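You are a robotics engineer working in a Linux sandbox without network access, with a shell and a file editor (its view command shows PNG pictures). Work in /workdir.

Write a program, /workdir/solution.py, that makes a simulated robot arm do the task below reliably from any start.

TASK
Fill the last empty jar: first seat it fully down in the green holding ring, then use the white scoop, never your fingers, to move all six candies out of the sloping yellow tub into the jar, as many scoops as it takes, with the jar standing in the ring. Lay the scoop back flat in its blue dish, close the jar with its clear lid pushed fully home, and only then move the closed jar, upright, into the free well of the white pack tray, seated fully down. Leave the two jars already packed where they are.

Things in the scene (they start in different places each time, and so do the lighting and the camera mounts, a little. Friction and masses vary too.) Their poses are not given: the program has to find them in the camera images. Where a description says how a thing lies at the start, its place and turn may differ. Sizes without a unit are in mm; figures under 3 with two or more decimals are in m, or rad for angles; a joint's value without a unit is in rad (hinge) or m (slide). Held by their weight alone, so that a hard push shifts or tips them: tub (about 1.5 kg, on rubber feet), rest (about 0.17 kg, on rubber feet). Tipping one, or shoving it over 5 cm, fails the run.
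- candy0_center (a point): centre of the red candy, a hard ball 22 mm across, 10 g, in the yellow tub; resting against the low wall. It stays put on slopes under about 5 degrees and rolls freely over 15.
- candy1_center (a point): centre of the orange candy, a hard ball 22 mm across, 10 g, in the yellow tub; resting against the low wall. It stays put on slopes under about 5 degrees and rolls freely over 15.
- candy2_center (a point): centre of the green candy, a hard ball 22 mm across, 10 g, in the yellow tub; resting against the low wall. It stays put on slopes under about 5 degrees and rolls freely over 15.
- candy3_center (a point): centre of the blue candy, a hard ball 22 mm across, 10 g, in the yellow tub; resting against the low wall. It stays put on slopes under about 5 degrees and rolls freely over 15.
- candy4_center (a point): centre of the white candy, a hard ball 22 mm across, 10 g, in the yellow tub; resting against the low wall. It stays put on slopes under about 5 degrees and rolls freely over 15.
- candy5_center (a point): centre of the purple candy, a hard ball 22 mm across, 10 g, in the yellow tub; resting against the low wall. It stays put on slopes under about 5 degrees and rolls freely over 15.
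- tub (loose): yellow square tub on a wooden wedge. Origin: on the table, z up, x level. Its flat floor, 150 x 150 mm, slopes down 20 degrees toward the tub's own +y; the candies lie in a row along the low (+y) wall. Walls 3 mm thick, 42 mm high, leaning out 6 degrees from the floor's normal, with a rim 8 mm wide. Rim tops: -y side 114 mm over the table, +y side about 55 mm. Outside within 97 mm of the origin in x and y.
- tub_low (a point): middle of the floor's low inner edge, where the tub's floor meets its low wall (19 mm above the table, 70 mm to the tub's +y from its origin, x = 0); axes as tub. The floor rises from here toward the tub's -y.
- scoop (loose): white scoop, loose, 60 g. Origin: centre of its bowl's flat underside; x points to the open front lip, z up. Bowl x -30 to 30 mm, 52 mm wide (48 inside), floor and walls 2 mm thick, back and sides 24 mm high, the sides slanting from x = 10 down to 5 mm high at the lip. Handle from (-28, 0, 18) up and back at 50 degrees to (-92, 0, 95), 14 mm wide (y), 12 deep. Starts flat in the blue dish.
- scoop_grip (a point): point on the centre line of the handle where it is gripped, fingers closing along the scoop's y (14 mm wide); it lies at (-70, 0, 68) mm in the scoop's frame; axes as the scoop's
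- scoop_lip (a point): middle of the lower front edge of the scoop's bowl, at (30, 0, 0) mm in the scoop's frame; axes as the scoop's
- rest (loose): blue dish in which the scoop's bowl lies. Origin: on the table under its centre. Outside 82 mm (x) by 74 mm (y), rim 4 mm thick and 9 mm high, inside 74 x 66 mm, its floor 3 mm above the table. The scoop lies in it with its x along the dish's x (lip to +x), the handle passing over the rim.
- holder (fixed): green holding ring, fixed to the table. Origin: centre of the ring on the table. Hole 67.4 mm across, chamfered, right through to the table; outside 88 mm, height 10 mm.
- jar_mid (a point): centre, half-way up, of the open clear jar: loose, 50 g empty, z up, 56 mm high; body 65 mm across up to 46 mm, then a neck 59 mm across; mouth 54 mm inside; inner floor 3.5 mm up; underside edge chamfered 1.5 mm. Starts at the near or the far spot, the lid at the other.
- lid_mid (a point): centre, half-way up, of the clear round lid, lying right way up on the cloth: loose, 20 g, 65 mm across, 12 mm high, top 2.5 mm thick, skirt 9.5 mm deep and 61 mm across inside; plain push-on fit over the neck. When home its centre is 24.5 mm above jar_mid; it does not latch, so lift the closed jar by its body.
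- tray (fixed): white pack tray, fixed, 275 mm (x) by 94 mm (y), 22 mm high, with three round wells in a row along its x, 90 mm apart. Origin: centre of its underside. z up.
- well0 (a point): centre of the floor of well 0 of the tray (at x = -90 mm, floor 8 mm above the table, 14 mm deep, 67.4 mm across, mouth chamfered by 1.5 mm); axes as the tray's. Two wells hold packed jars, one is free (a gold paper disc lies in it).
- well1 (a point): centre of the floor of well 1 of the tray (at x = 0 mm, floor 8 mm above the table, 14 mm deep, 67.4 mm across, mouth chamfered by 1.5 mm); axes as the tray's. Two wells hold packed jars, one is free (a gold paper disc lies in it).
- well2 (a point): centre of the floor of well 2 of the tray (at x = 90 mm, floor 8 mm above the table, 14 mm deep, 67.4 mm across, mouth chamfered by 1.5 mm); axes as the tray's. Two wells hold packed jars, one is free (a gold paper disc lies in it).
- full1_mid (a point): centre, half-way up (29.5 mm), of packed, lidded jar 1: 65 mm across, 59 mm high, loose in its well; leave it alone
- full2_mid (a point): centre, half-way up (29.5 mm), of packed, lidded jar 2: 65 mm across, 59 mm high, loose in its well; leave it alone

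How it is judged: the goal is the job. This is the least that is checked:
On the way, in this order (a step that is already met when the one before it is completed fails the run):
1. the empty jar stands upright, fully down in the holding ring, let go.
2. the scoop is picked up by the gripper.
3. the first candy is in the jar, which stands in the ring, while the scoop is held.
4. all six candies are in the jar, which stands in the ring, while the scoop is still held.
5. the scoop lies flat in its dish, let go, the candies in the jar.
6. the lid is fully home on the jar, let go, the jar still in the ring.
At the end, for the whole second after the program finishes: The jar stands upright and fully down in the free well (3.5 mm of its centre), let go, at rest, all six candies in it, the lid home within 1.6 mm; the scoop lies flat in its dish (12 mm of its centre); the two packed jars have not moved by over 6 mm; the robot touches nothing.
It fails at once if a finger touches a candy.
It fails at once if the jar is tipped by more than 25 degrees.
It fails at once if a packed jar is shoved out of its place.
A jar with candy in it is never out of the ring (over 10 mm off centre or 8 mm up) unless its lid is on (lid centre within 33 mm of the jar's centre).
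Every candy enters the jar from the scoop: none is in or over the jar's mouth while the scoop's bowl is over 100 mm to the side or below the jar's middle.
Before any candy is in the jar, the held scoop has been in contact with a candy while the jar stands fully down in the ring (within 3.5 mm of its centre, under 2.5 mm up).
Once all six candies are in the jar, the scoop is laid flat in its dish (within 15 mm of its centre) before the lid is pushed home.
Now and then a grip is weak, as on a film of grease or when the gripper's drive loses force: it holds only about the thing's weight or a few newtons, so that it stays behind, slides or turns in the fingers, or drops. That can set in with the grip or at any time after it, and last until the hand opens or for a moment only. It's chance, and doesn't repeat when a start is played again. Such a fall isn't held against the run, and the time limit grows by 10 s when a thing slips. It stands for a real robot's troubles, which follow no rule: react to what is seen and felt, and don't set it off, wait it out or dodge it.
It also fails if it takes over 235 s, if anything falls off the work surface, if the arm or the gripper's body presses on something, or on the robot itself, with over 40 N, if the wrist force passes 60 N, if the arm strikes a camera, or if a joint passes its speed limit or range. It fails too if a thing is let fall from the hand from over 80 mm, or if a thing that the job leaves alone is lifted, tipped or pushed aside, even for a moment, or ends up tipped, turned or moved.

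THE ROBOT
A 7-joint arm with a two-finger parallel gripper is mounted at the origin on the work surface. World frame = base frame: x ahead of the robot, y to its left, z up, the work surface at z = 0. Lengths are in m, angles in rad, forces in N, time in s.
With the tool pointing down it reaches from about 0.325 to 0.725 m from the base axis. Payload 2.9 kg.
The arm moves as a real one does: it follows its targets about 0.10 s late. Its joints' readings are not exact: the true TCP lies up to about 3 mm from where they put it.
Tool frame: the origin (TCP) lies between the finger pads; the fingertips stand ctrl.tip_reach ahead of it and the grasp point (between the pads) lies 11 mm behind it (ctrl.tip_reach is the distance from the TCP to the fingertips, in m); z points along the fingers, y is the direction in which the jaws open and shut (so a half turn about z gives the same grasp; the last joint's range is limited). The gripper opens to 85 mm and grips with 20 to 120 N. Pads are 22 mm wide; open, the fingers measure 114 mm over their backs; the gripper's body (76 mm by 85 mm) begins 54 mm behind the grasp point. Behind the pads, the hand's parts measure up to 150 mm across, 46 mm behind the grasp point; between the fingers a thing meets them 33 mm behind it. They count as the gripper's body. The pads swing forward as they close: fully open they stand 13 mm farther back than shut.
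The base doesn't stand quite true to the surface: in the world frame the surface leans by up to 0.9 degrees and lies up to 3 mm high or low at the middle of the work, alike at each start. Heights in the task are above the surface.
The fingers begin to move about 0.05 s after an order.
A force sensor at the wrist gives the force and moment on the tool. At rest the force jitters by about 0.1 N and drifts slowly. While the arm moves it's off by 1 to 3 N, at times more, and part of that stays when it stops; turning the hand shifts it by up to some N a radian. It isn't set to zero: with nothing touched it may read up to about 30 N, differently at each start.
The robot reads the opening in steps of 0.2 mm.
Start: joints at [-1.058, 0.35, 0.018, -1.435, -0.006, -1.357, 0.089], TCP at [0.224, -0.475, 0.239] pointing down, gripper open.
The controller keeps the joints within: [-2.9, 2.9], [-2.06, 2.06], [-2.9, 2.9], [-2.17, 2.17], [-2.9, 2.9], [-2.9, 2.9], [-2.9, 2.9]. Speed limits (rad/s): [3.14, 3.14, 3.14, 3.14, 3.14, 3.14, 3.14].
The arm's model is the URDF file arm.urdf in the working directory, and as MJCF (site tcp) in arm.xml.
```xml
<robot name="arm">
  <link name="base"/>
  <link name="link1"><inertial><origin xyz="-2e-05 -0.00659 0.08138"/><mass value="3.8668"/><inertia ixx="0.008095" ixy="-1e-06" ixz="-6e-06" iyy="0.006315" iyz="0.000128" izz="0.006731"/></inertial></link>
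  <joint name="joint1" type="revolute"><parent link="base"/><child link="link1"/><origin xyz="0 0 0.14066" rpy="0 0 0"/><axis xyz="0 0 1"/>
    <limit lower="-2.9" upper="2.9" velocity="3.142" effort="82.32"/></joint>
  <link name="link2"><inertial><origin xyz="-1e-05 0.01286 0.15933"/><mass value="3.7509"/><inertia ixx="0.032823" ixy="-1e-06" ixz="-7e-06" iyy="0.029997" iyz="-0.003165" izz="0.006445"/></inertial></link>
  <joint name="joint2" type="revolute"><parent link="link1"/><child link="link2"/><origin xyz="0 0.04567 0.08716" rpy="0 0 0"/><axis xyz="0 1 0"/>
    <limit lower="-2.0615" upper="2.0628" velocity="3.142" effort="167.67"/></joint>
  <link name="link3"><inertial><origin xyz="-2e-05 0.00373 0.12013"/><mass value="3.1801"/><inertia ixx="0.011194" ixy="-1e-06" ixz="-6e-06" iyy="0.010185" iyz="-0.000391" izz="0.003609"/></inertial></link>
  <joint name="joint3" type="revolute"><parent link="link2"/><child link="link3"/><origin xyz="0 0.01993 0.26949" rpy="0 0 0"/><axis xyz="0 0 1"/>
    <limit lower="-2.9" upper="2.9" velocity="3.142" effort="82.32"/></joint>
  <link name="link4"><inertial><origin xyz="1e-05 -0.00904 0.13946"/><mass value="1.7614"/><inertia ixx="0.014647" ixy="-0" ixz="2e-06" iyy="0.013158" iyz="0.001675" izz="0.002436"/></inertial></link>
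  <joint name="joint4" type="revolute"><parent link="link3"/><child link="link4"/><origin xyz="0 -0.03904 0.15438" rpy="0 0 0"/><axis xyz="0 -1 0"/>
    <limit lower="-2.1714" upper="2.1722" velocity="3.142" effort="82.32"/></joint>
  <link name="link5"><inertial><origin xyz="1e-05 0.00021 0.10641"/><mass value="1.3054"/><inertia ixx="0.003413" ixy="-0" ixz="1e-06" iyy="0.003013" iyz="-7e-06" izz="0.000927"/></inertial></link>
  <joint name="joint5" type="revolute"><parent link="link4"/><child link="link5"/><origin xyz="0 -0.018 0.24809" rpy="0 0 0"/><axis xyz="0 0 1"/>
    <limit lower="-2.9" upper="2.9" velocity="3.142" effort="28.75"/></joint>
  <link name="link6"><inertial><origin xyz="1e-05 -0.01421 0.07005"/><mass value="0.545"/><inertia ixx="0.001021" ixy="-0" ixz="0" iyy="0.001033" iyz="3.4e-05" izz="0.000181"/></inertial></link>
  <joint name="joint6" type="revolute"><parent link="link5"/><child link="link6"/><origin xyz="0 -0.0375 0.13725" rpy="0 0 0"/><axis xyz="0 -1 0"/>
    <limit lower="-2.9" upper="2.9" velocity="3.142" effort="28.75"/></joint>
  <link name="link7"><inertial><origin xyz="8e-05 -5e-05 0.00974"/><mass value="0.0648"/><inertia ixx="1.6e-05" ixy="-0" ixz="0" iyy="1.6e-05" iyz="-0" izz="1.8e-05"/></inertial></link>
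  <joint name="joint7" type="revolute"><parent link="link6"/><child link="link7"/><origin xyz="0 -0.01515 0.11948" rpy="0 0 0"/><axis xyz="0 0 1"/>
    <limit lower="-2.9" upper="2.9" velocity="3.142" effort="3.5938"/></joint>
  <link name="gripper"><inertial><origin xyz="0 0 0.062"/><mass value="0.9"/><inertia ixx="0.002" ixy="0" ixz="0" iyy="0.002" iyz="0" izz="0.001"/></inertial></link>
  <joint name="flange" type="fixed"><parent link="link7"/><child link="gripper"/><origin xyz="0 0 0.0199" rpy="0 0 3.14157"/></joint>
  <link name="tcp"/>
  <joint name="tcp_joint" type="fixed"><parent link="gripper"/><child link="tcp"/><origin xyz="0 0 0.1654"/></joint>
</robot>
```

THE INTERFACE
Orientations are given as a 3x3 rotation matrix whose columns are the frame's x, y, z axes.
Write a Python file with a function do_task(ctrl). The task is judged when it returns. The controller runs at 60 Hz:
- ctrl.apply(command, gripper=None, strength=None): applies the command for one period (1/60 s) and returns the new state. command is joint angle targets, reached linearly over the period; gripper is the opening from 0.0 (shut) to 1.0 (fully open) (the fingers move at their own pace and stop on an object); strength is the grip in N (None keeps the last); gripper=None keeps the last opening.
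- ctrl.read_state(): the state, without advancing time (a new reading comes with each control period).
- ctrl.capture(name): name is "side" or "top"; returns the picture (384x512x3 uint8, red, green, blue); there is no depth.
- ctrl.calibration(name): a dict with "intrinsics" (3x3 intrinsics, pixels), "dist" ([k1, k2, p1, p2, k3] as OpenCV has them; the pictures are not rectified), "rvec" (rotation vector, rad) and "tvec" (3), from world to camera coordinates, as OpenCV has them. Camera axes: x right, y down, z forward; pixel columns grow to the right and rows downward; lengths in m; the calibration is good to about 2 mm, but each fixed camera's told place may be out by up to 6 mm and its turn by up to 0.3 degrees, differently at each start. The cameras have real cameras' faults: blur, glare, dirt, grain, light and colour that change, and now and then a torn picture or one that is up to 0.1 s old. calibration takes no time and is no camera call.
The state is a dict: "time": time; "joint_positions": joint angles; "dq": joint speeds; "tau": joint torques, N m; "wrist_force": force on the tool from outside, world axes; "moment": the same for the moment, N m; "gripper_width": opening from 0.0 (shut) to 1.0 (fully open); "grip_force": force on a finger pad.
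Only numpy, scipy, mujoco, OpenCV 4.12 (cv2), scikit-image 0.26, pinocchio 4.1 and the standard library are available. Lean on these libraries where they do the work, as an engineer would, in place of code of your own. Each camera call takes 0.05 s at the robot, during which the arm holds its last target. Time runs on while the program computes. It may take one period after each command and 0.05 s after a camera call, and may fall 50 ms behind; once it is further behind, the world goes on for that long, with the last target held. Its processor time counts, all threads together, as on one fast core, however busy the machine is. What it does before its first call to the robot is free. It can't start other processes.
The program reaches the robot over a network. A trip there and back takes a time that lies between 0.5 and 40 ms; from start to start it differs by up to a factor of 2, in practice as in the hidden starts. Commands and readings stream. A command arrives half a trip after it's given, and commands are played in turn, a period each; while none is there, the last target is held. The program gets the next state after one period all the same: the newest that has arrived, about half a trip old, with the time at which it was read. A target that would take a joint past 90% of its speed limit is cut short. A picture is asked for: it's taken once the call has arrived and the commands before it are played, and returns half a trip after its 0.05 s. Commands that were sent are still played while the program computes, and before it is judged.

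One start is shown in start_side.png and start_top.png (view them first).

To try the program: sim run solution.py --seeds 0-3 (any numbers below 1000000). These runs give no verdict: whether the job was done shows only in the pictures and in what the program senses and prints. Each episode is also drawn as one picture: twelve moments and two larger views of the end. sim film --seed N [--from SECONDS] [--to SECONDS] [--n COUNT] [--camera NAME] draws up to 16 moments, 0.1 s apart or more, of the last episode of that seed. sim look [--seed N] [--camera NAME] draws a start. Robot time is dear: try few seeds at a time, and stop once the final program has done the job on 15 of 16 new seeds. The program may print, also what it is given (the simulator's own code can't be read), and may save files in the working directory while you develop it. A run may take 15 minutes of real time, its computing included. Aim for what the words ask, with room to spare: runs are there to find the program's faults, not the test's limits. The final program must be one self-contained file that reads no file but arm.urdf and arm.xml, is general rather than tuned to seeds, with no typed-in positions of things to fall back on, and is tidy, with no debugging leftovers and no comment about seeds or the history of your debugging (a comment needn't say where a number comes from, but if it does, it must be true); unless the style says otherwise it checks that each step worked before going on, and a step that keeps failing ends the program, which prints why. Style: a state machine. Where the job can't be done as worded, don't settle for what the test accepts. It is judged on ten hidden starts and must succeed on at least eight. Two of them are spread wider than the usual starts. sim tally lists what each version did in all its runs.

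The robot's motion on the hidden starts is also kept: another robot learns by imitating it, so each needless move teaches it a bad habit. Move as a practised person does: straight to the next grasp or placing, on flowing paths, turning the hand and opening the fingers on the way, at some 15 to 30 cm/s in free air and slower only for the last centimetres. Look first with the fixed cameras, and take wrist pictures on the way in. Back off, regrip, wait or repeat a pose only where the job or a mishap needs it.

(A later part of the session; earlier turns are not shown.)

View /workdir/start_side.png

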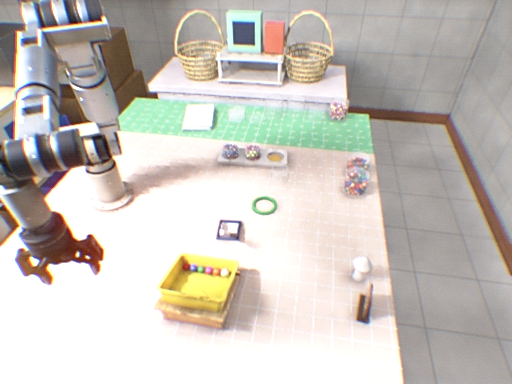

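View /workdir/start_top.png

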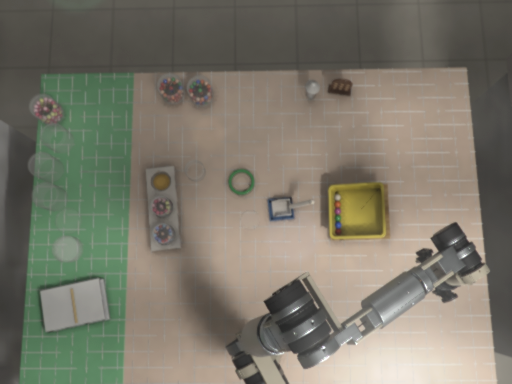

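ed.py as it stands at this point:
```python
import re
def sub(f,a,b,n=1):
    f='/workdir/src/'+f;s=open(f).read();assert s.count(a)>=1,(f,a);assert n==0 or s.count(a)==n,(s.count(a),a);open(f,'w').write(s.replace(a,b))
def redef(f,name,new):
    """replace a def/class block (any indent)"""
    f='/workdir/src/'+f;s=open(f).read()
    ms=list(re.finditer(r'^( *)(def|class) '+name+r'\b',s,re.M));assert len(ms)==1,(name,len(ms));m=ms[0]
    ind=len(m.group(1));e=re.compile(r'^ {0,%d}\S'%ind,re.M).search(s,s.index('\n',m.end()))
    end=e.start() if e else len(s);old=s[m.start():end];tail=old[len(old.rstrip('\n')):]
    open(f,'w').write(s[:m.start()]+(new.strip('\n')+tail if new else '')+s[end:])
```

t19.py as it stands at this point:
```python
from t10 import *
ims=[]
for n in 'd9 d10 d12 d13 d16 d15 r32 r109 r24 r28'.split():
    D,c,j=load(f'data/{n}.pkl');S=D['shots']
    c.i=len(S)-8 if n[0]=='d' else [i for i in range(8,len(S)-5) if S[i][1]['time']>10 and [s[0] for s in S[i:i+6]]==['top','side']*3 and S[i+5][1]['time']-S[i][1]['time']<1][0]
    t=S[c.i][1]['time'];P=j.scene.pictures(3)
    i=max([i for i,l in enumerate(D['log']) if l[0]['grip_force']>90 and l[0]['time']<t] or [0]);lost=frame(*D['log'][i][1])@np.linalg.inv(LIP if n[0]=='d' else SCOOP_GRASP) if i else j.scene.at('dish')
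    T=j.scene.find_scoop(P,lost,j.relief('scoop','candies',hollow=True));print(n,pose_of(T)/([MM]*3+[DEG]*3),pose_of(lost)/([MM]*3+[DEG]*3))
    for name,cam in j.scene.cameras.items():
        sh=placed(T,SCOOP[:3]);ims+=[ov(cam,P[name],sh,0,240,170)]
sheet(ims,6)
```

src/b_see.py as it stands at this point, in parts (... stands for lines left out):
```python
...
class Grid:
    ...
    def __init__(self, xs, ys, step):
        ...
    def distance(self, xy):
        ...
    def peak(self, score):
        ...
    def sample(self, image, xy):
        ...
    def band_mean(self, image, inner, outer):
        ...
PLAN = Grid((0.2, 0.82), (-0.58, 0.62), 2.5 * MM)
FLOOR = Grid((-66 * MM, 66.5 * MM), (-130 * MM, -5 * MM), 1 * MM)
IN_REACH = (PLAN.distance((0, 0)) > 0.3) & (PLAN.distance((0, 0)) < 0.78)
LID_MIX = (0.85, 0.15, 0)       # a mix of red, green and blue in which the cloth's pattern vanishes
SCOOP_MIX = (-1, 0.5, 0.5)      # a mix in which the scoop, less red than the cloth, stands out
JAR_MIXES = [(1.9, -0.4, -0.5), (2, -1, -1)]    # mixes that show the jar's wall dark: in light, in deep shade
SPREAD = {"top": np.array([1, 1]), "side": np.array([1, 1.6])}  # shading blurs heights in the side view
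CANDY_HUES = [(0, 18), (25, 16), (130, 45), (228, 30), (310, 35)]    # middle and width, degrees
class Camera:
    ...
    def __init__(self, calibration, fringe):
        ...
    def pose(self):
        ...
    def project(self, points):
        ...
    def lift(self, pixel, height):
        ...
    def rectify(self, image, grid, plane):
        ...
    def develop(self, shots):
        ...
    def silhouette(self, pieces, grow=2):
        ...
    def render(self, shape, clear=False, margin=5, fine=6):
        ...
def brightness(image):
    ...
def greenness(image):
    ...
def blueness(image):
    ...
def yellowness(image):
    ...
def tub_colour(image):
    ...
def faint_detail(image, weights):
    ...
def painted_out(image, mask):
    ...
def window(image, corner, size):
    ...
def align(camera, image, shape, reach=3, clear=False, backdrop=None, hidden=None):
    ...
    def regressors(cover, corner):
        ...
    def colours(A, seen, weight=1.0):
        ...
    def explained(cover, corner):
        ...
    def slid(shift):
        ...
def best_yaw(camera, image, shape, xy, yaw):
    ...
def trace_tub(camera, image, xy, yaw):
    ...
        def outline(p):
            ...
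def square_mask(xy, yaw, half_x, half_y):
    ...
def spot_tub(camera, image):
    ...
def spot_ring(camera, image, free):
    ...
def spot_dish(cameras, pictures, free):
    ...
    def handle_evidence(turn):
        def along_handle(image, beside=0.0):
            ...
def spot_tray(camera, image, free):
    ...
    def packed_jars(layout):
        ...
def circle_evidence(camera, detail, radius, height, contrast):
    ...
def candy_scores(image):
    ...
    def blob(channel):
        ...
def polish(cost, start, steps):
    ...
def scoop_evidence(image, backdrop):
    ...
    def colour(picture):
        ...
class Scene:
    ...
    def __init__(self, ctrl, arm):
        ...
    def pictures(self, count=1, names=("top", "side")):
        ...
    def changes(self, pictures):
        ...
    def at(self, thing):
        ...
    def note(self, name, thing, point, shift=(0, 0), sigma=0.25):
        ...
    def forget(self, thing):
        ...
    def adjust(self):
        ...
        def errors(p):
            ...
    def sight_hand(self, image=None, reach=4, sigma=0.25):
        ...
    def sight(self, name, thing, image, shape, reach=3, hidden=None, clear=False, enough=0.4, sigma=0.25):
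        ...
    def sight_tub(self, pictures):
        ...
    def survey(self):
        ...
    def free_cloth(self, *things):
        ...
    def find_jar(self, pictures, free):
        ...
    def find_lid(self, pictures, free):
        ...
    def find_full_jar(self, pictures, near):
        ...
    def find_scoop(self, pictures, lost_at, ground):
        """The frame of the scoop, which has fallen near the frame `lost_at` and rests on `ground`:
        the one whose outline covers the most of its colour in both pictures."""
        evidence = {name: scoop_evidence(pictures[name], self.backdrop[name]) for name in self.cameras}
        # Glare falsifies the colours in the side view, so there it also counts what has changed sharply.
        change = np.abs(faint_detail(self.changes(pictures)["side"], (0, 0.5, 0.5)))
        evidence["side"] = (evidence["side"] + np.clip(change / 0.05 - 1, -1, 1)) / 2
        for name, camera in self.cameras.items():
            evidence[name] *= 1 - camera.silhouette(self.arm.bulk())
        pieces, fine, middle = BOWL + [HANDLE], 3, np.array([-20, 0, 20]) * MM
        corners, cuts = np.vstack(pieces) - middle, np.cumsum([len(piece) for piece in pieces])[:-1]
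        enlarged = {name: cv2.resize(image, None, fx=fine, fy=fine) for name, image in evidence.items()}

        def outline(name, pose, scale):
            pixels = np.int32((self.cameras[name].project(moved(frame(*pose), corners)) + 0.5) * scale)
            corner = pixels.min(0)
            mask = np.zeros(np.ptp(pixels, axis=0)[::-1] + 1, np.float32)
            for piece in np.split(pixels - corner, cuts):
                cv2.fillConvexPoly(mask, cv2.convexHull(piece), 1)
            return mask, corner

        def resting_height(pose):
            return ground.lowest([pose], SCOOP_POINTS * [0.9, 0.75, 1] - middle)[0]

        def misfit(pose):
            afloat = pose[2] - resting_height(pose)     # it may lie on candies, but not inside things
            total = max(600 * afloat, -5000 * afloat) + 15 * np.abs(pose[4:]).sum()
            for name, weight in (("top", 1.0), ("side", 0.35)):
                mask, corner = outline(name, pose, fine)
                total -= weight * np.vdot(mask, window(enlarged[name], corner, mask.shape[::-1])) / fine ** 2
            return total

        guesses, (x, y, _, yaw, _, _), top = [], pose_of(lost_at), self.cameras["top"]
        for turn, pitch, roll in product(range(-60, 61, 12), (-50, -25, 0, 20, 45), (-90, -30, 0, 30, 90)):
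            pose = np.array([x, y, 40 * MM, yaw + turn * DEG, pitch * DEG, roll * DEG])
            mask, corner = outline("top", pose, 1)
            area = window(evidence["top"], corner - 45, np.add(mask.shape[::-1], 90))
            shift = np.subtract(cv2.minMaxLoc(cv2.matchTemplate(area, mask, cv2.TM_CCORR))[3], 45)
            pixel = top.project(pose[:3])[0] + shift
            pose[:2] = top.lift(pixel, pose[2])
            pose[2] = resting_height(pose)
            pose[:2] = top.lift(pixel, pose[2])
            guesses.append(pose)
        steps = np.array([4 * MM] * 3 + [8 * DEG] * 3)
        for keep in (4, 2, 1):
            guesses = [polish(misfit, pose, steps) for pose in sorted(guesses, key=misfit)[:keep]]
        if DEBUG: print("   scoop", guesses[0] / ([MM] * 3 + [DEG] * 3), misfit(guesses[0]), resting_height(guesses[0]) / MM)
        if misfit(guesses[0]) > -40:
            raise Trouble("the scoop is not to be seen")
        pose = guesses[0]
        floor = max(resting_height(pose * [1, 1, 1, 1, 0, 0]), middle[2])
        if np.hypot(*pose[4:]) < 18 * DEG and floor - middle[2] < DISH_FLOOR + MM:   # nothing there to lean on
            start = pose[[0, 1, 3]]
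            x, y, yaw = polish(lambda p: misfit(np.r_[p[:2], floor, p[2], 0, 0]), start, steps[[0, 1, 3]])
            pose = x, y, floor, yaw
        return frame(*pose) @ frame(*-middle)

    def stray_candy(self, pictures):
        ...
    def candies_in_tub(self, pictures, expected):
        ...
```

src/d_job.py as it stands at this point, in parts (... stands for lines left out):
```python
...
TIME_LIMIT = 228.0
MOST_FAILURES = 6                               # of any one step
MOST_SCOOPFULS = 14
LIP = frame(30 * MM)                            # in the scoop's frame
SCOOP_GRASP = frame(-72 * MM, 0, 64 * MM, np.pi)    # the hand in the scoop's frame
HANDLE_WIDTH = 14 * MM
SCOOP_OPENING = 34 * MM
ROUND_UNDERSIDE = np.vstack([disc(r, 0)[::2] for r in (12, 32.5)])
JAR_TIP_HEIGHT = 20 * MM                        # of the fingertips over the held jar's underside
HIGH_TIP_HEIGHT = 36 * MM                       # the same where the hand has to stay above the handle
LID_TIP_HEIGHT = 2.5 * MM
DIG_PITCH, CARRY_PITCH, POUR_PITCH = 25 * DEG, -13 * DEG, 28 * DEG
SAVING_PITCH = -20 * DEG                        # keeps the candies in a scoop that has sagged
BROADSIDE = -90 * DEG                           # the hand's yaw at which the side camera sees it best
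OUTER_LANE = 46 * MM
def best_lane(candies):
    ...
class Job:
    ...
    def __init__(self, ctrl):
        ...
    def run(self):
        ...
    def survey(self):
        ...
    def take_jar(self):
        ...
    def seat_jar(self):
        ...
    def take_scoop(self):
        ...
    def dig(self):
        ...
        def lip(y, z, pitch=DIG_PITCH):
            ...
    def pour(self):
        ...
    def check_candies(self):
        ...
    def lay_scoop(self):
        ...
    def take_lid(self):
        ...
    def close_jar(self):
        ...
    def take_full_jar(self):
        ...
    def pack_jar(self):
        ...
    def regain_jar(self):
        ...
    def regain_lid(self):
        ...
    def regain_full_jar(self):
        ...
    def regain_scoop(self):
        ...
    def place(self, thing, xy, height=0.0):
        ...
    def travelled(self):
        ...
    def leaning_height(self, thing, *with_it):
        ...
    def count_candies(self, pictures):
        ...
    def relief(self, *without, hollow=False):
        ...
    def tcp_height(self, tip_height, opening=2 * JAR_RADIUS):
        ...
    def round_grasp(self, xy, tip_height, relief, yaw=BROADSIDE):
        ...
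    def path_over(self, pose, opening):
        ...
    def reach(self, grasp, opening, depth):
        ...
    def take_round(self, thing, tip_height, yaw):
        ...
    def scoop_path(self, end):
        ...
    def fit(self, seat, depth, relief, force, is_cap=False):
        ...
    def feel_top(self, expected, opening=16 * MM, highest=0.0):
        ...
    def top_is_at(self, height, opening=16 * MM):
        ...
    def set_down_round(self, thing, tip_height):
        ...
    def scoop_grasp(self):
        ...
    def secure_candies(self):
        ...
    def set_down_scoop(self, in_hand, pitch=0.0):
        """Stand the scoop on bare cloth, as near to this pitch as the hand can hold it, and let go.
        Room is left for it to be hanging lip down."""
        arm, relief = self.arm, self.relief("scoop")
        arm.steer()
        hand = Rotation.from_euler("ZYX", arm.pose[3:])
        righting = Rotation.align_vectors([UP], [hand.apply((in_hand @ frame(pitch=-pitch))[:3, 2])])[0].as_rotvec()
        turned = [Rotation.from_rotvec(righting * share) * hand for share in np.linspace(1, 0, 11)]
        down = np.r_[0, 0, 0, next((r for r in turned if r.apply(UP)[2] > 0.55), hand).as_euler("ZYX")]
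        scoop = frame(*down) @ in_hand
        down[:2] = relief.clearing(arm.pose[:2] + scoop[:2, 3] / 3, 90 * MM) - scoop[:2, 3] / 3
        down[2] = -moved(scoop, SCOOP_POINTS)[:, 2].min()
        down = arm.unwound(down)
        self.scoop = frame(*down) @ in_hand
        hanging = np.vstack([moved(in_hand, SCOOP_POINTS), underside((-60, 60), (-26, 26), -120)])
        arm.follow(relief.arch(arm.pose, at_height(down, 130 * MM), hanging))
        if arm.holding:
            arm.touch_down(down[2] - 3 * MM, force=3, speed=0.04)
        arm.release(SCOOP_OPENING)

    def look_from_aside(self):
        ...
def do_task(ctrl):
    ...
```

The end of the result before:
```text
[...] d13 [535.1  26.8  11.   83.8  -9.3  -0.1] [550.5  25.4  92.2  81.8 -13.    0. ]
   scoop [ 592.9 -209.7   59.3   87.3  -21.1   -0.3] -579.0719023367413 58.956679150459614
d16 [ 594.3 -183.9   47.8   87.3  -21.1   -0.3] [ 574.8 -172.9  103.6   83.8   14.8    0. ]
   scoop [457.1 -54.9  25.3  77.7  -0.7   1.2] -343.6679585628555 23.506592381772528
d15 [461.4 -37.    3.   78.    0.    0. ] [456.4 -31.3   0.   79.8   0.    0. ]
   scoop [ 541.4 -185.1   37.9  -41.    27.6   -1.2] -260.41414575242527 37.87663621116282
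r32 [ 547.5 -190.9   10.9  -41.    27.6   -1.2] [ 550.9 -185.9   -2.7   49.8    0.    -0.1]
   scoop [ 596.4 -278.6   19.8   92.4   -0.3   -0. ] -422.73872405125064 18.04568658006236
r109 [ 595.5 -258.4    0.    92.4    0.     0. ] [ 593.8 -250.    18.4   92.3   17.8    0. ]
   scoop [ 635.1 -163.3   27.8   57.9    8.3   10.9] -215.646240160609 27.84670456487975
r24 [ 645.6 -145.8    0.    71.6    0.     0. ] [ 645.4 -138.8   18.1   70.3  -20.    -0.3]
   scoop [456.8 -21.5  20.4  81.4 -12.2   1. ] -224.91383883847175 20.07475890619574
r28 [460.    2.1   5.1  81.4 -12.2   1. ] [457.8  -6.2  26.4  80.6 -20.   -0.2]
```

```bash
cd /workdir && export OMP_NUM_THREADS=1 OPENBLAS_NUM_THREADS=1; cat > e1.py <<'E'
from ed import *
f='b_see.py'
sub(f,'''            total = max(600 * afloat, -5000 * afloat) + 15 * np.abs(pose[4:]).sum()
''','''            total = max(600 * afloat, -5000 * afloat) + 50 * np.abs(pose[4:]).sum() + 100 * (pose[3] - lost[3]) ** 2
''')
sub(f,'''        guesses, (x, y, _, yaw, _, _), top = [], pose_of(lost_at), self.cameras["top"]
''','''        guesses, top = [], self.cameras["top"]
''')
sub(f,'''        pieces, fine, middle = BOWL''','''        lost = pose_of(lost_at)
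        pieces, fine, middle = BOWL''')
sub(f,'np.array([x, y, 40 * MM, yaw + turn * DEG,','np.array([*lost[:2], 40 * MM, lost[3] + turn * DEG,')
sub(f,'''the one whose outline covers the most of its colour in both pictures."""''','''the one whose outline covers the most of its colour in both pictures, with the least turn and tilt."""''')
sub(f,'''        floor = max(resting_height(pose * [1, 1, 1, 1, 0, 0]), middle[2])
        if np.hypot(*pose[4:]) < 18 * DEG and floor - middle[2] < DISH_FLOOR + MM:   # nothing there to lean on
''','''        floor = max(ground.lowest([pose * [1, 1, 1, 1, 0, 0]], SCOOP_POINTS * [0.6, 0.6, 1] - middle)[0], middle[2])
        if np.hypot(*pose[4:]) < 18 * DEG and floor - middle[2] < DISH_FLOOR + MM:   # nothing there to lean on
''') if 0 else None
E
python3 e1.py && sh build.sh; python3 t19.py; python3 -c "
import pickle;print(pickle.load(open('data/r28.pkl','rb'))['scene']['xy'])"
```

```text
   scoop [ 516.6 -182.8   18.6   90.5    0.7   -0.1] -364.08631956313775 18.620480318014707
d9 [ 516.2 -162.6    0.    90.5    0.     0. ] [ 512.  -158.1   69.7   84.5   10.6    0. ]
   scoop [ 573.9 -350.5   60.2   86.8   -9.5   -0.2] -602.5358225139355 58.747138876554615
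d10 [ 575.2 -327.5   43.8   86.8   -9.5   -0.2] [ 562.5 -323.4  107.6   87.4   22.3    0. ]
   scoop [ 557.2 -291.    64.7   80.3   23.7   -1.7] -247.85631622359764 64.28267278080666
d12 [ 559.5 -281.    38.3   80.3   23.7   -1.7] [ 559.9 -259.2   47.    79.8   -3.1    0. ]
   scoop [532.6   5.4  28.6  82.2  -2.2  -0.1] -403.024100084 28.477503447029328
d13 [535.5  25.9   9.4  82.2  -2.2  -0.1] [550.5  25.4  92.2  81.8 -13.    0. ]
   scoop [ 592.4 -210.6   60.6   86.6  -19.7   -0.1] -567.276912460424 60.100182832975065
d16 [ 594.  -185.1   48.5   86.6  -19.7   -0.1] [ 574.8 -172.9  103.6   83.8   14.8    0. ]
   scoop [457.1 -55.7  24.7  77.5  -0.    0.1] -343.46640577193915 23.033369551332576
d15 [462.8 -36.3   3.   77.2   0.    0. ] [456.4 -31.3   0.   79.8   0.    0. ]
   scoop [ 537.3 -194.    35.2   44.1   20.8   -6. ] -231.97467144657054 35.18201135113716
r32 [ 547.2 -187.4    9.5   44.1   20.8   -6. ] [ 550.9 -185.9   -2.7   49.8    0.    -0.1]
   scoop [ 596.5 -278.8   19.8   92.8   -0.2   -0.8] -422.32165816514663 18.280972070998256
r109 [ 595.5 -258.8    0.    92.4    0.     0. ] [ 593.8 -250.    18.4   92.3   17.8    0. ]
   scoop [ 639.3 -162.6   20.1   69.7    2.4   -0. ] -214.0985838162844 19.944749602607594
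r24 [ 646.  -145.     0.    71.3    0.     0. ] [ 645.4 -138.8   18.1   70.3  -20.    -0.3]
   scoop [457.4 -22.1  22.8  80.9  -9.2  -0. ] -217.8059165401502 21.23204968363569
r28 [461.1   0.5   6.3  80.9  -9.2  -0. ] [457.8  -6.2  26.4  80.6 -20.   -0.2]
{'tub': array([ 0.58675375, -0.24025717]), 'ring': array([0.63546476, 0.05139369]), 'well': array([0.34419897, 0.40405883]), 'dish': array([0.501113  , 0.06373245]), 'jar': array([0.35190002, 0.40774024]), 'lid': array([0.35190002, 0.40774024])}
```

```bash
cd /workdir && export OMP_NUM_THREADS=1 OPENBLAS_NUM_THREADS=1; cat > e1.py <<'E'
from ed import *
sub('b_see.py','< 18 * DEG and floor','< 32 * DEG and floor')
sub('d_job.py','relief.clearing(arm.pose[:2] + scoop[:2, 3] / 3, 90 * MM) - scoop[:2, 3] / 3','relief.clearing(arm.pose[:2] + scoop[:2, 3] / 2, 100 * MM) - scoop[:2, 3] / 2')
E
python3 e1.py && sh build.sh; python3 t19.py | grep -v scoop
```

```text
d9 [ 516.2 -162.6    0.    90.5    0.     0. ] [ 512.  -158.1   69.7   84.5   10.6    0. ]
d10 [ 575.2 -327.5   43.8   86.8   -9.5   -0.2] [ 562.5 -323.4  107.6   87.4   22.3    0. ]
d12 [ 559.5 -281.    38.3   80.3   23.7   -1.7] [ 559.9 -259.2   47.    79.8   -3.1    0. ]
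d13 [535.5  25.9   9.4  82.2  -2.2  -0.1] [550.5  25.4  92.2  81.8 -13.    0. ]
d16 [ 594.  -185.1   48.5   86.6  -19.7   -0.1] [ 574.8 -172.9  103.6   83.8   14.8    0. ]
d15 [462.8 -36.3   3.   77.2   0.    0. ] [456.4 -31.3   0.   79.8   0.    0. ]
r32 [ 550.1 -187.8    0.    48.8    0.     0. ] [ 550.9 -185.9   -2.7   49.8    0.    -0.1]
r109 [ 595.5 -258.8    0.    92.4    0.     0. ] [ 593.8 -250.    18.4   92.3   17.8    0. ]
r24 [ 646.  -145.     0.    71.3    0.     0. ] [ 645.4 -138.8   18.1   70.3  -20.    -0.3]
r28 [461.1   0.5   6.3  80.9  -9.2  -0. ] [457.8  -6.2  26.4  80.6 -20.   -0.2]
```

```bash
cd /workdir && cat > build.sh <<'E'
cd /workdir; cat src/[a-e]_*.py src/z_dev.py > dev.py
cat src/[a-e]_*.py | grep -v 'DEBUG' > solution.py
python3 lint.py
E
sh build.sh; python3 -m py_compile solution.py; wc solution.py; awk 'length>110{print FILENAME":"FNR": "length": "$0}' solution.py; grep -n -i 'seed\|debug\|print(' solution.py; cat lint.py
```

```bash
cd /workdir && sed -n '/^# The job/,$p' solution.py | head -330
```

```text
 1692 10596 87866 solution.py
solution.py:481: 111:     well, score = PLAN.peak((PLAN.band_mean(gold, 0, 27 * MM) - PLAN.band_mean(gold, 36 * MM, 46 * MM)) * free)
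solution.py:605: 112:             self.note("side", None, moved(hand, [0, 0, 50 * MM]), shift, sigma * np.array([1, 1 + 4 * edge_on]))
solution.py:618: 112:             self.xy["tub"], self.yaw["tub"] = trace_tub(camera, pictures[name], self.xy["tub"], self.yaw["tub"])
solution.py:648: 119:             clear = camera.silhouette([moved(self.at("jar"), disc(33, 0, 56)), moved(self.at("lid"), disc(33, 0, 12))])
solution.py:660: 111:                 free &= ~square_mask(xy + self.tray_middle * WELL_PITCH * heading(yaw), yaw, 160 * MM, 70 * MM)
solution.py:692: 117:             self.sight(name, "lid", np.clip(detail[name], -0.06, 0.06), LID, 1, clear=True, enough=0.15, sigma=sigma)
solution.py:733: 116:             total = max(600 * afloat, -5000 * afloat) + 50 * np.abs(pose[4:]).sum() + 100 * (pose[3] - lost[3]) ** 2
solution.py:757: 111:         if np.hypot(*pose[4:]) < 32 * DEG and floor - middle[2] < DISH_FLOOR + MM:   # nothing there to lean on
solution.py:845: 111:         legs += list(np.where(np.linalg.norm(a) * (1 - u) ** 2 > np.linalg.norm(b) * u ** 2, i - 1, i).ravel())
solution.py:887: 115:             self.grown[size] = cv2.dilate(self.heights, cv2.getStructuringElement(cv2.MORPH_ELLIPSE, (size, size)))
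solution.py:892: 113:         return np.max(self.grown[size].flat[np.ravel_multi_index(cells, self.heights.shape, "clip")] - z, axis=1)
solution.py:916: 111:             poses[:, 3:] = start[3:] + np.outer(np.interp(share, [0, 0.75, 1], [0, 0.9, 1]), (end - start)[3:])
solution.py:1009: 111:             step = drift + ease * (J.T @ np.linalg.solve(J * ease @ J.T + 2e-5 * np.eye(6), error - J @ drift))
solution.py:1015: 113:         joints = self.solve(hand, np.r_[bearing, 0.4, 0, -1.6, 0, -1.1, wrapped(bearing - pose_of(hand)[3])], 20)
solution.py:1016: 113:         return np.abs(self.hand_frame(joints) - hand).max() < 3e-3 and joints[5] < -0.3 and abs(joints[6]) < 2.75
solution.py:1152: 112:             speed = np.interp(gone, [0, 2 * MM, distance - 8 * MM, distance - 3 * MM], [FEEL, 0.04, 0.04, FEEL])
solution.py:1374: 114:         grasp = self.round_grasp(xy, self.heights["jar"] + JAR_TIP_HEIGHT, self.relief("jar", "lid"), arm.pose[3])
solution.py:1491: 114:                + [disc(11, 19, x=x / MM, y=y / MM) for x, y in self.candies.values() if "candies" not in without])
solution.py:1492: 113:         dish = ([box([-41, 41], [-37, 37], [3 if hollow else 9])] + [box([x], [-37, 37], [9]) for x in (-40, 40)]
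solution.py:1499: 115:             "jar": [disc(32.5, 58 + self.heights["jar"] / MM)], "lid": [disc(32.5, 12 + self.heights["lid"] / MM)]}
solution.py:1500: 113:         pieces = [moved(T, p) for t in things if t not in without for T in [self.scene.at(t)] for p in things[t]]
solution.py:1517: 123:         vias = self.relief().arch(arm.pose, pose, np.vstack([hand_underside(opening), hand_underside(arm.wanted_opening)]))
solution.py:1559: 112:         ways_in = [shifted(mouth, MM * np.r_[aside * heading(turn * DEG), 12])     # the handle may hang over it
solution.py:1563: 113:         arm.follow([Via(lifted, NEAR)] + arch + [Via(raised(mouth, z * MM), NEAR) for z in (9, 5)], feel_on=True)
solution.py:1585: 121:         over[3] = self.round_grasp(over[:2], JAR_TIP_HEIGHT + self.heights["jar"], self.relief("jar", "lid"), over[3])[3]
solution.py:1628: 111:             grasp = (self.scoop @ pads @ along_handle @ frame(yaw=spin * DEG) @ frame(pitch=(swing - 40) * DEG)
solution.py:1634: 117:                 options.append((0.5 * tilt + 0.6 * abs(swing) + 2 * back + 5 * cramped - 40 * usable, grasp, usable))
solution.py:1662: 116:         righting = Rotation.align_vectors([UP], [hand.apply((in_hand @ frame(pitch=-pitch))[:3, 2])])[0].as_rotvec()
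1223:            print(f"{self.arm.state['time']:5.1f} s  {name}")
1225:                return print(f"Stopped: no time is left for {name}.")
1229:                return print(f"Stopped in {name}: {defeat}.")
1233:                    return print(f"Stopped: {name} keeps failing: {trouble}.")
1234:                print(f"         {trouble}")
1236:        return print("Done: the jar is filled, closed and packed.")
import ast,builtins,re,solution as s
src=open('solution.py').read();T=ast.parse(src)
import symtable
def walk(t):
    for y in t.get_symbols():
        if y.is_global() and y.is_referenced() and not hasattr(s,y.get_name()) and not hasattr(builtins,y.get_name()): t.get_name()!='top' and print('undefined',y.get_name(),t.get_name())
        pass
    for c in t.get_children(): walk(c)
walk(symtable.symtable(src,'s','exec'))
defs={n.name for n in ast.walk(T) if isinstance(n,ast.FunctionDef)}|{n.attr for n in ast.walk(T) if isinstance(n,ast.Attribute) and isinstance(n.ctx,ast.Store)}
for a in set(re.findall(r'(?=\b(?:self|arm|scene|camera|relief|PLAN)\.(\w+))',src))-defs-{'xml'}: print('no attr',a)
for d in defs|{n for n in vars(s) if not n.startswith('_')}:
    if len(re.findall(r'\b'+d+r'\b',src))<2 and d!='do_task': print('unused',d)
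```

```text
# The job
# ---------------------------------------------------------------------------------------------
TIME_LIMIT = 228.0
MOST_FAILURES = 6                               # of any one step
MOST_SCOOPFULS = 14
LIP = frame(30 * MM)                            # in the scoop's frame
SCOOP_GRASP = frame(-72 * MM, 0, 64 * MM, np.pi)    # the hand in the scoop's frame
HANDLE_WIDTH = 14 * MM
SCOOP_OPENING = 34 * MM
ROUND_UNDERSIDE = np.vstack([disc(r, 0)[::2] for r in (12, 32.5)])
JAR_TIP_HEIGHT = 20 * MM                        # of the fingertips over the held jar's underside
HIGH_TIP_HEIGHT = 36 * MM                       # the same where the hand has to stay above the handle
LID_TIP_HEIGHT = 2.5 * MM
DIG_PITCH, CARRY_PITCH, POUR_PITCH = 25 * DEG, -13 * DEG, 28 * DEG
SAVING_PITCH = -20 * DEG                        # keeps the candies in a scoop that has sagged
BROADSIDE = -90 * DEG                           # the hand's yaw at which the side camera sees it best
OUTER_LANE = 46 * MM


def best_lane(candies):
    """Where across the tub the scoop takes two candies, meets none head-on with its side walls,
    and leaves the others in pairs."""
    lanes = np.arange(-OUTER_LANE, OUTER_LANE + MM / 2, MM)
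    beside = (candies[:, 0] - lanes[:, None]) / MM
    off = np.sort(np.abs(beside), axis=1)
    taken = np.interp(off[:, :2], [0, 7, 13, 21, 25], [1.1, 1.08, 1, 0.8, 0]).sum(1)
    struck = np.interp(off, [18, 25, 35], [0, 0.8, 0]).sum(1)
    left_odd = np.sum(beside > 25, axis=1) % 2 + np.sum(beside < -25, axis=1) % 2
    return lanes[np.argmax(taken - struck - 0.4 * left_odd + 5 * np.abs(lanes) + 5 * (off[:, 0] < 22))]


class Job:
    """The state machine. Each state is a method that does one step, checks it, and returns the
    next state. A step that goes wrong raises Trouble, which leads to that step's remedy."""

    def __init__(self, ctrl):
        self.arm = Arm(ctrl)
        self.scene = Scene(ctrl, self.arm)
        self.tip_reach = ctrl.tip_reach
        self.scoop = None               # its frame, when it was last at rest
        self.taken_from = None          # hand pose of the last grasp
        self.jar_tip_height = JAR_TIP_HEIGHT
        self.candies = {}               # those in the tub
        self.scoopfuls = 0
        self.lane = None                # of the scoopful now in the scoop
        self.way_out = []               # of the tub, up its wall
        self.lip_doubt = 0.0            # extra room for a scoop picked up from an awkward place
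        self.heights = {"jar": 0.0, "lid": 0.0}     # of their undersides

    def run(self):
        remedies = {self.take_jar: self.regain_jar, self.seat_jar: self.regain_jar,
                    self.take_scoop: self.regain_scoop, self.dig: self.regain_scoop,
                    self.pour: self.regain_scoop, self.lay_scoop: self.regain_scoop,
                    self.take_lid: self.regain_lid, self.close_jar: self.regain_lid,
                    self.take_full_jar: self.regain_full_jar, self.pack_jar: self.regain_full_jar}
        state, failures = self.survey, Counter()
        while state:
            name = state.__name__
            print(f"{self.arm.state['time']:5.1f} s  {name}")
            if self.arm.state["time"] > TIME_LIMIT:
                return print(f"Stopped: no time is left for {name}.")
            try:
                state = state()
            except Defeat as defeat:
                return print(f"Stopped in {name}: {defeat}.")
            except Trouble as trouble:
                failures[name] += 1
                if failures[name] >= MOST_FAILURES:
                    return print(f"Stopped: {name} keeps failing: {trouble}.")
                print(f"         {trouble}")
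                state = remedies.get(state, state)
        return print("Done: the jar is filled, closed and packed.")

    # ----- The steps of the job -----

    def survey(self):
        self.candies = self.scene.candies_in_tub(self.scene.survey(), expected=range(6))
        if len(self.candies) < 5:
            raise Trouble(f"only {len(self.candies)} candies are to be seen")
        self.scoop = self.scene.at("dish") @ frame(z=DISH_FLOOR)
        return self.take_jar

    def take_jar(self):
        xy = self.scene.xy
        yaw = BROADSIDE
        if self.heights["jar"] > 0:     # it leans on the ring: closing along the lean sets it upright
            yaw = np.arctan2(*(xy["jar"] - xy["ring"])[::-1]) + np.pi / 2
        relief = self.relief("jar")
        at_ring = self.round_grasp(xy["ring"], JAR_TIP_HEIGHT, relief)
        cramped = relief.lowest([at_ring], hand_underside(FULL_OPENING))[0] > at_ring[2]
        self.jar_tip_height = HIGH_TIP_HEIGHT if cramped else JAR_TIP_HEIGHT
        self.take_round("jar", self.jar_tip_height, yaw)
        return self.seat_jar

    def seat_jar(self):
        arm, xy, relief = self.arm, self.scene.xy, self.relief("jar")
        seat = at_height(self.round_grasp(xy["ring"], self.jar_tip_height, relief, arm.pose[3]), 0)
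        felt_home = self.fit(seat, RING_HEIGHT, relief, force=8)
        across = heading(seat[3] + np.pi / 2)   # only across the jaws is its place in the hand exact
        self.place("jar", xy["ring"] + across * (across @ (arm.position()[:2] - xy["ring"])))
        arm.release(FULL_OPENING)
        if not felt_home and not self.top_is_at(JAR_HEIGHT, opening=50 * MM):
            raise Trouble("the jar is not down in the ring")
        return self.take_scoop

    def take_scoop(self):
        arm = self.arm
        grasp, usable = self.scoop_grasp()
        self.reach(pose_of(grasp), SCOOP_OPENING, 40 * MM)
        arm.grip(HANDLE_WIDTH, strength=100, leeway=1.5 * MM)
        self.scene.sight_hand()
        in_hand = np.linalg.inv(arm.hand_frame()) @ self.scoop
        if not usable:
            self.set_down_scoop(in_hand)
            return self.regain_scoop
        in_hand[1, 3] = 0       # the jaws have centred it
        arm.steer(frame(*arm.pose) @ in_hand @ LIP)
        self.way_out = [Via(raised(arm.pose, 12 * MM), NEAR)]
        if self.lane is not None:       # it may still hold candies
            self.way_out.append(Via(np.r_[raised(arm.pose, 45 * MM)[:4], CARRY_PITCH, 0], 0.2))
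            return self.pour
        return self.dig if self.candies else self.lay_scoop

    def dig(self):
        """Set the lip on the tub's floor behind the candies and run it under them to the low wall."""
        arm, candies = self.arm, np.array(list(self.candies.values()))
        floor = self.scene.at("tub") @ TUB_FLOOR
        downhill, normal = floor[:3, 1], floor[:3, 2]
        lane = best_lane(candies)
        behind = candies[np.abs(candies[:, 0] - lane) < 40 * MM, 1].min(initial=-CANDY_RADIUS) - 21 * MM

        def lip(y, z, pitch=DIG_PITCH):
            point = moved(floor, [lane, y, z])
            return arm.unwound(np.r_[point, self.scene.yaw["tub"] + np.pi / 2, pitch, 0])

        entry = lip(behind, 4 * MM + self.lip_doubt)
        arm.follow(self.scoop_path(raised(entry, 25 * MM)) + [Via(entry, NEAR)], feel_on=True)
        if not arm.touch_down(entry[2] - 11 * MM - 2 * self.lip_doubt):
            raise Trouble("the scoop does not meet the tub's floor")
        early = normal @ (arm.pose - lip(0, 0))[:3]
        arm.steer(frame(*shifted(arm.pose, -early * normal)))       # the touch tells where the lip really is
        self.lane = lane
        if not arm.slide(downhill, normal, downhill @ (lip(0, 0) - arm.pose)[:3]):
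            raise Trouble("the scoop does not meet the tub's wall")
        stop = downhill @ (arm.pose - lip(0, 0))[:3]
        if self.lip_doubt:
            arm.steer(frame(*shifted(arm.pose, -stop * downhill)))
            stop = 0.0
        self.lip_doubt = 0.0
        self.way_out = [Via(lip(stop + (z * np.tan(6 * DEG) - 1.2) * MM, z * MM, pitch * DEG), 0.22)
                        for z, pitch in ((2, 25), (8, 21), (28, 0), (39, -8), (50, -12))]
        return self.pour

    def pour(self):
        """Rise along the wall while levelling out, carry the candies to the jar and tip them in."""
        arm, scene = self.arm, self.scene
        yaw = np.pi / 2 + scene.yaw["tub"] / 2
        height = JAR_HEIGHT + 5 * MM + self.lip_doubt
        spout = arm.unwound(np.r_[scene.xy["jar"] - 14 * MM * heading(yaw), height, yaw, POUR_PITCH, 0])
        over = np.r_[raised(spout, 17 * MM)[:4], CARRY_PITCH, 0]
        arm.follow(self.scoop_path(over) + [Via(spout, 0.22)])
        arm.wait(0.35)
        self.way_out = [Via(raised(arm.pose, 3 * MM))]
        return self.check_candies

    def check_candies(self):
        """See what is left in the tub. Once it is empty, all six are in the jar unless one was spilt."""
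        pictures = self.scene.pictures()
        self.count_candies(pictures)
        self.lane = None
        if self.candies:
            self.scoopfuls += 1
            if self.scoopfuls > MOST_SCOOPFULS:
                raise Defeat("the last candies will not come out of the tub")
            return self.dig
        if self.scene.stray_candy(pictures):
            raise Trouble("a candy lies on the cloth, where the scoop cannot get under it")
        return self.lay_scoop

    def lay_scoop(self):
        arm = self.arm
        self.scoop = self.scene.at("dish") @ frame(z=DISH_FLOOR)
        rest = arm.unwound(pose_of(self.scoop @ LIP))
        arm.follow(self.scoop_path(raised(rest, 24 * MM)) + [Via(raised(rest, 10 * MM), NEAR)], feel_on=True)
        arm.press(rest[2] + 6 * MM, rest[2] - 7 * MM, force=3)
        off = arm.position() - rest[:3]
        if abs(off[2]) > 3.5 * MM:
            raise Trouble("the scoop does not lie flat in the dish")
        arm.release(SCOOP_OPENING)
        return self.take_lid

    def take_lid(self):
        at_jar = self.round_grasp(self.scene.xy["jar"], LID_HOME + LID_TIP_HEIGHT, self.relief("jar", "lid"))
        self.take_round("lid", LID_TIP_HEIGHT, at_jar[3])
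        return self.close_jar

    def close_jar(self):
        arm, xy = self.arm, self.scene.xy
        seat = self.round_grasp(xy["jar"], JAR_TIP_HEIGHT, self.relief("jar", "lid"), arm.pose[3])
        felt_home = self.fit(at_height(seat, LID_HOME), 9.5 * MM, self.relief("lid"), force=6, is_cap=True)
        self.place("jar", (xy["jar"] + arm.position()[:2]) / 2)
        self.place("lid", xy["jar"], LID_HOME)
        arm.release(FULL_OPENING)
        if not felt_home and not self.top_is_at(CLOSED_HEIGHT):
            raise Trouble("the lid is not home")
        return self.take_full_jar

    def take_full_jar(self):
        arm, xy = self.arm, self.scene.xy["jar"]
        grasp = self.round_grasp(xy, self.heights["jar"] + JAR_TIP_HEIGHT, self.relief("jar", "lid"), arm.pose[3])
        self.reach(grasp, FULL_OPENING, 30 * MM)
        arm.grip(2 * JAR_RADIUS, strength=60, leeway=0.55 * MM)
        arm.steer(frame(*raised(arm.pose, self.heights["jar"] - arm.position()[2])))
        return self.pack_jar

    def pack_jar(self):
        arm, scene, relief = self.arm, self.scene, self.relief("jar", "lid")
        seat = self.round_grasp(scene.xy["well"], WELL_FLOOR + JAR_TIP_HEIGHT, relief, scene.yaw["well"])
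        felt_home = self.fit(at_height(seat, WELL_FLOOR), TRAY_HEIGHT - WELL_FLOOR, relief, force=8)
        self.place("jar", arm.position()[:2], WELL_FLOOR)
        self.place("lid", scene.xy["jar"], WELL_FLOOR + LID_HOME)
        arm.release(FULL_OPENING)
        if not felt_home and not self.top_is_at(WELL_FLOOR + CLOSED_HEIGHT):
            raise Trouble("the jar is not down in the well")
        arm.follow([Via(at_height(arm.pose, WELL_FLOOR + CLOSED_HEIGHT + 35 * MM))])
        return None

    # ----- The remedies -----

    def regain_jar(self):
        scene = self.scene
        if not self.set_down_round("jar", self.jar_tip_height):
            pictures, near = self.look_from_aside()
            scene.find_jar(scene.changes(pictures), near & scene.free_cloth("tub"))
            self.heights["jar"] = self.leaning_height("jar")
        return self.take_jar

    def regain_lid(self):
        scene = self.scene
        if self.set_down_round("lid", LID_TIP_HEIGHT):
            return self.take_lid
        if np.linalg.norm(self.arm.pose[:2] - scene.xy["jar"]) < 45 * MM:      # it may have landed on the jar
            proud = self.feel_top(CLOSED_HEIGHT) - CLOSED_HEIGHT
            if proud > -2 * MM:
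                self.place("lid", scene.xy["jar"], LID_HOME + proud)
                return self.take_full_jar if proud < 1.3 * MM else self.take_lid
        pictures, near = self.look_from_aside()
        scene.find_lid(scene.changes(pictures), near & scene.free_cloth("tub", "jar"))
        self.heights["lid"] = self.leaning_height("lid")
        return self.take_lid

    def regain_full_jar(self):
        scene = self.scene
        travelled = self.travelled()
        held = self.set_down_round("jar", JAR_TIP_HEIGHT)
        if held and travelled < 7 * MM:     # too little for the lid to have come off
            return self.take_full_jar
        if not held:
            self.place("jar", scene.find_full_jar(*self.look_from_aside()))
            self.place("lid", scene.xy["jar"])
            self.heights["jar"] = self.leaning_height("jar", "lid")
        proud = self.feel_top(CLOSED_HEIGHT, highest=CLOSED_HEIGHT + 2 * self.heights["jar"]) - CLOSED_HEIGHT
        if np.linalg.norm(scene.xy["jar"] - scene.xy["ring"]) < 5 * MM and not -2 * MM < proud < 1.3 * MM:
            self.heights["jar"] = 0.0
            return self.regain_lid
        if proud < -2 * MM:
            raise Defeat("the jar has lost its lid outside the ring")
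        self.heights["jar"] = max(proud, 0)
        self.place("lid", scene.xy["jar"], LID_HOME + proud)
        return self.take_full_jar

    def regain_scoop(self):
        arm, scene = self.arm, self.scene
        arm.firm_grip = None
        arm.wait(0.1, in_contact=True)
        lost_at = self.scoop if arm.steers_hand() else frame(*arm.pose) @ np.linalg.inv(LIP)
        in_hand = np.linalg.inv(arm.aimed_hand()) @ lost_at
        travelled, emptied = self.travelled(), False
        if arm.holding and travelled < 25 * MM:
            arm.steer()
            arm.follow([Via(arm.unwound(self.taken_from), 0.04)])
            if travelled < 12 * MM:     # it has not left its place
                arm.release(SCOOP_OPENING)
                return self.take_scoop
        elif arm.holding:
            pitch = 0.0 if self.lane is None else self.secure_candies()
            emptied = pitch > 0
            self.set_down_scoop(in_hand, min(pitch, 0))
            lost_at = self.scoop
        arm.release(SCOOP_OPENING)
        pictures, _ = self.look_from_aside()
        self.scoop = scene.find_scoop(pictures, lost_at, self.relief("scoop", "candies", hollow=True))
        flat = self.scoop[2, 2] > np.cos(0.01 * DEG)
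        self.lip_doubt = 2 * MM if flat else 6 * MM
        if flat:
            self.count_candies(pictures)
        if emptied or pose_of(self.scoop)[4] > 15 * DEG:
            self.lane = None
        in_dish = flat and np.linalg.norm(self.scoop[:2, 3] - scene.xy["dish"]) < 6 * MM
        return self.take_lid if in_dish and not self.candies and self.lane is None else self.take_scoop

    # ----- What the steps share -----

    def place(self, thing, xy, height=0.0):
        self.scene.forget(thing)
        self.scene.xy[thing], self.heights[thing] = xy, height

    def travelled(self):
        return np.linalg.norm(self.arm.aimed_hand()[:3, 3] - self.taken_from[:3])

    def leaning_height(self, thing, *with_it):
        """About how high a round thing's underside is where it has fallen, one side on whatever is there."""
        pose = np.r_[self.scene.xy[thing], 0, 0, 0, 0]
        return max(self.relief(thing, "scoop", *with_it).lowest([pose], 0.9 * ROUND_UNDERSIDE)[0], 0) / 2

    def count_candies(self, pictures):
        untouched = [colour for colour, xy in self.candies.items()
                     if self.lane is None or abs(xy[0] - self.lane) > 30 * MM]
        self.candies = self.scene.candies_in_tub(pictures, expected=untouched)

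    def relief(self, *without, hollow=False):
        middle = 90 * self.scene.tray_middle
        rim = [(-88, -79), (79, 88)] if hollow else [(-88, 88)]
        tub = ([box(xs, [y, y + 5], [42]) for xs in rim for y in range(-160, 10, 5)]
               + [box([-88, 88], ys, [42]) for ys in ((-163, -154), (4, 13))]
               + [box([-97, 97], [y, y + 5], [0]) for y in range(-175, 25, 5)]
               + [disc(11, 19, x=x / MM, y=y / MM) for x, y in self.candies.values() if "candies" not in without])
        dish = ([box([-41, 41], [-37, 37], [3 if hollow else 9])] + [box([x], [-37, 37], [9]) for x in (-40, 40)]
                + [box([-41, 41], [y], [9]) for y in (-36, 36)])
        things = {
```

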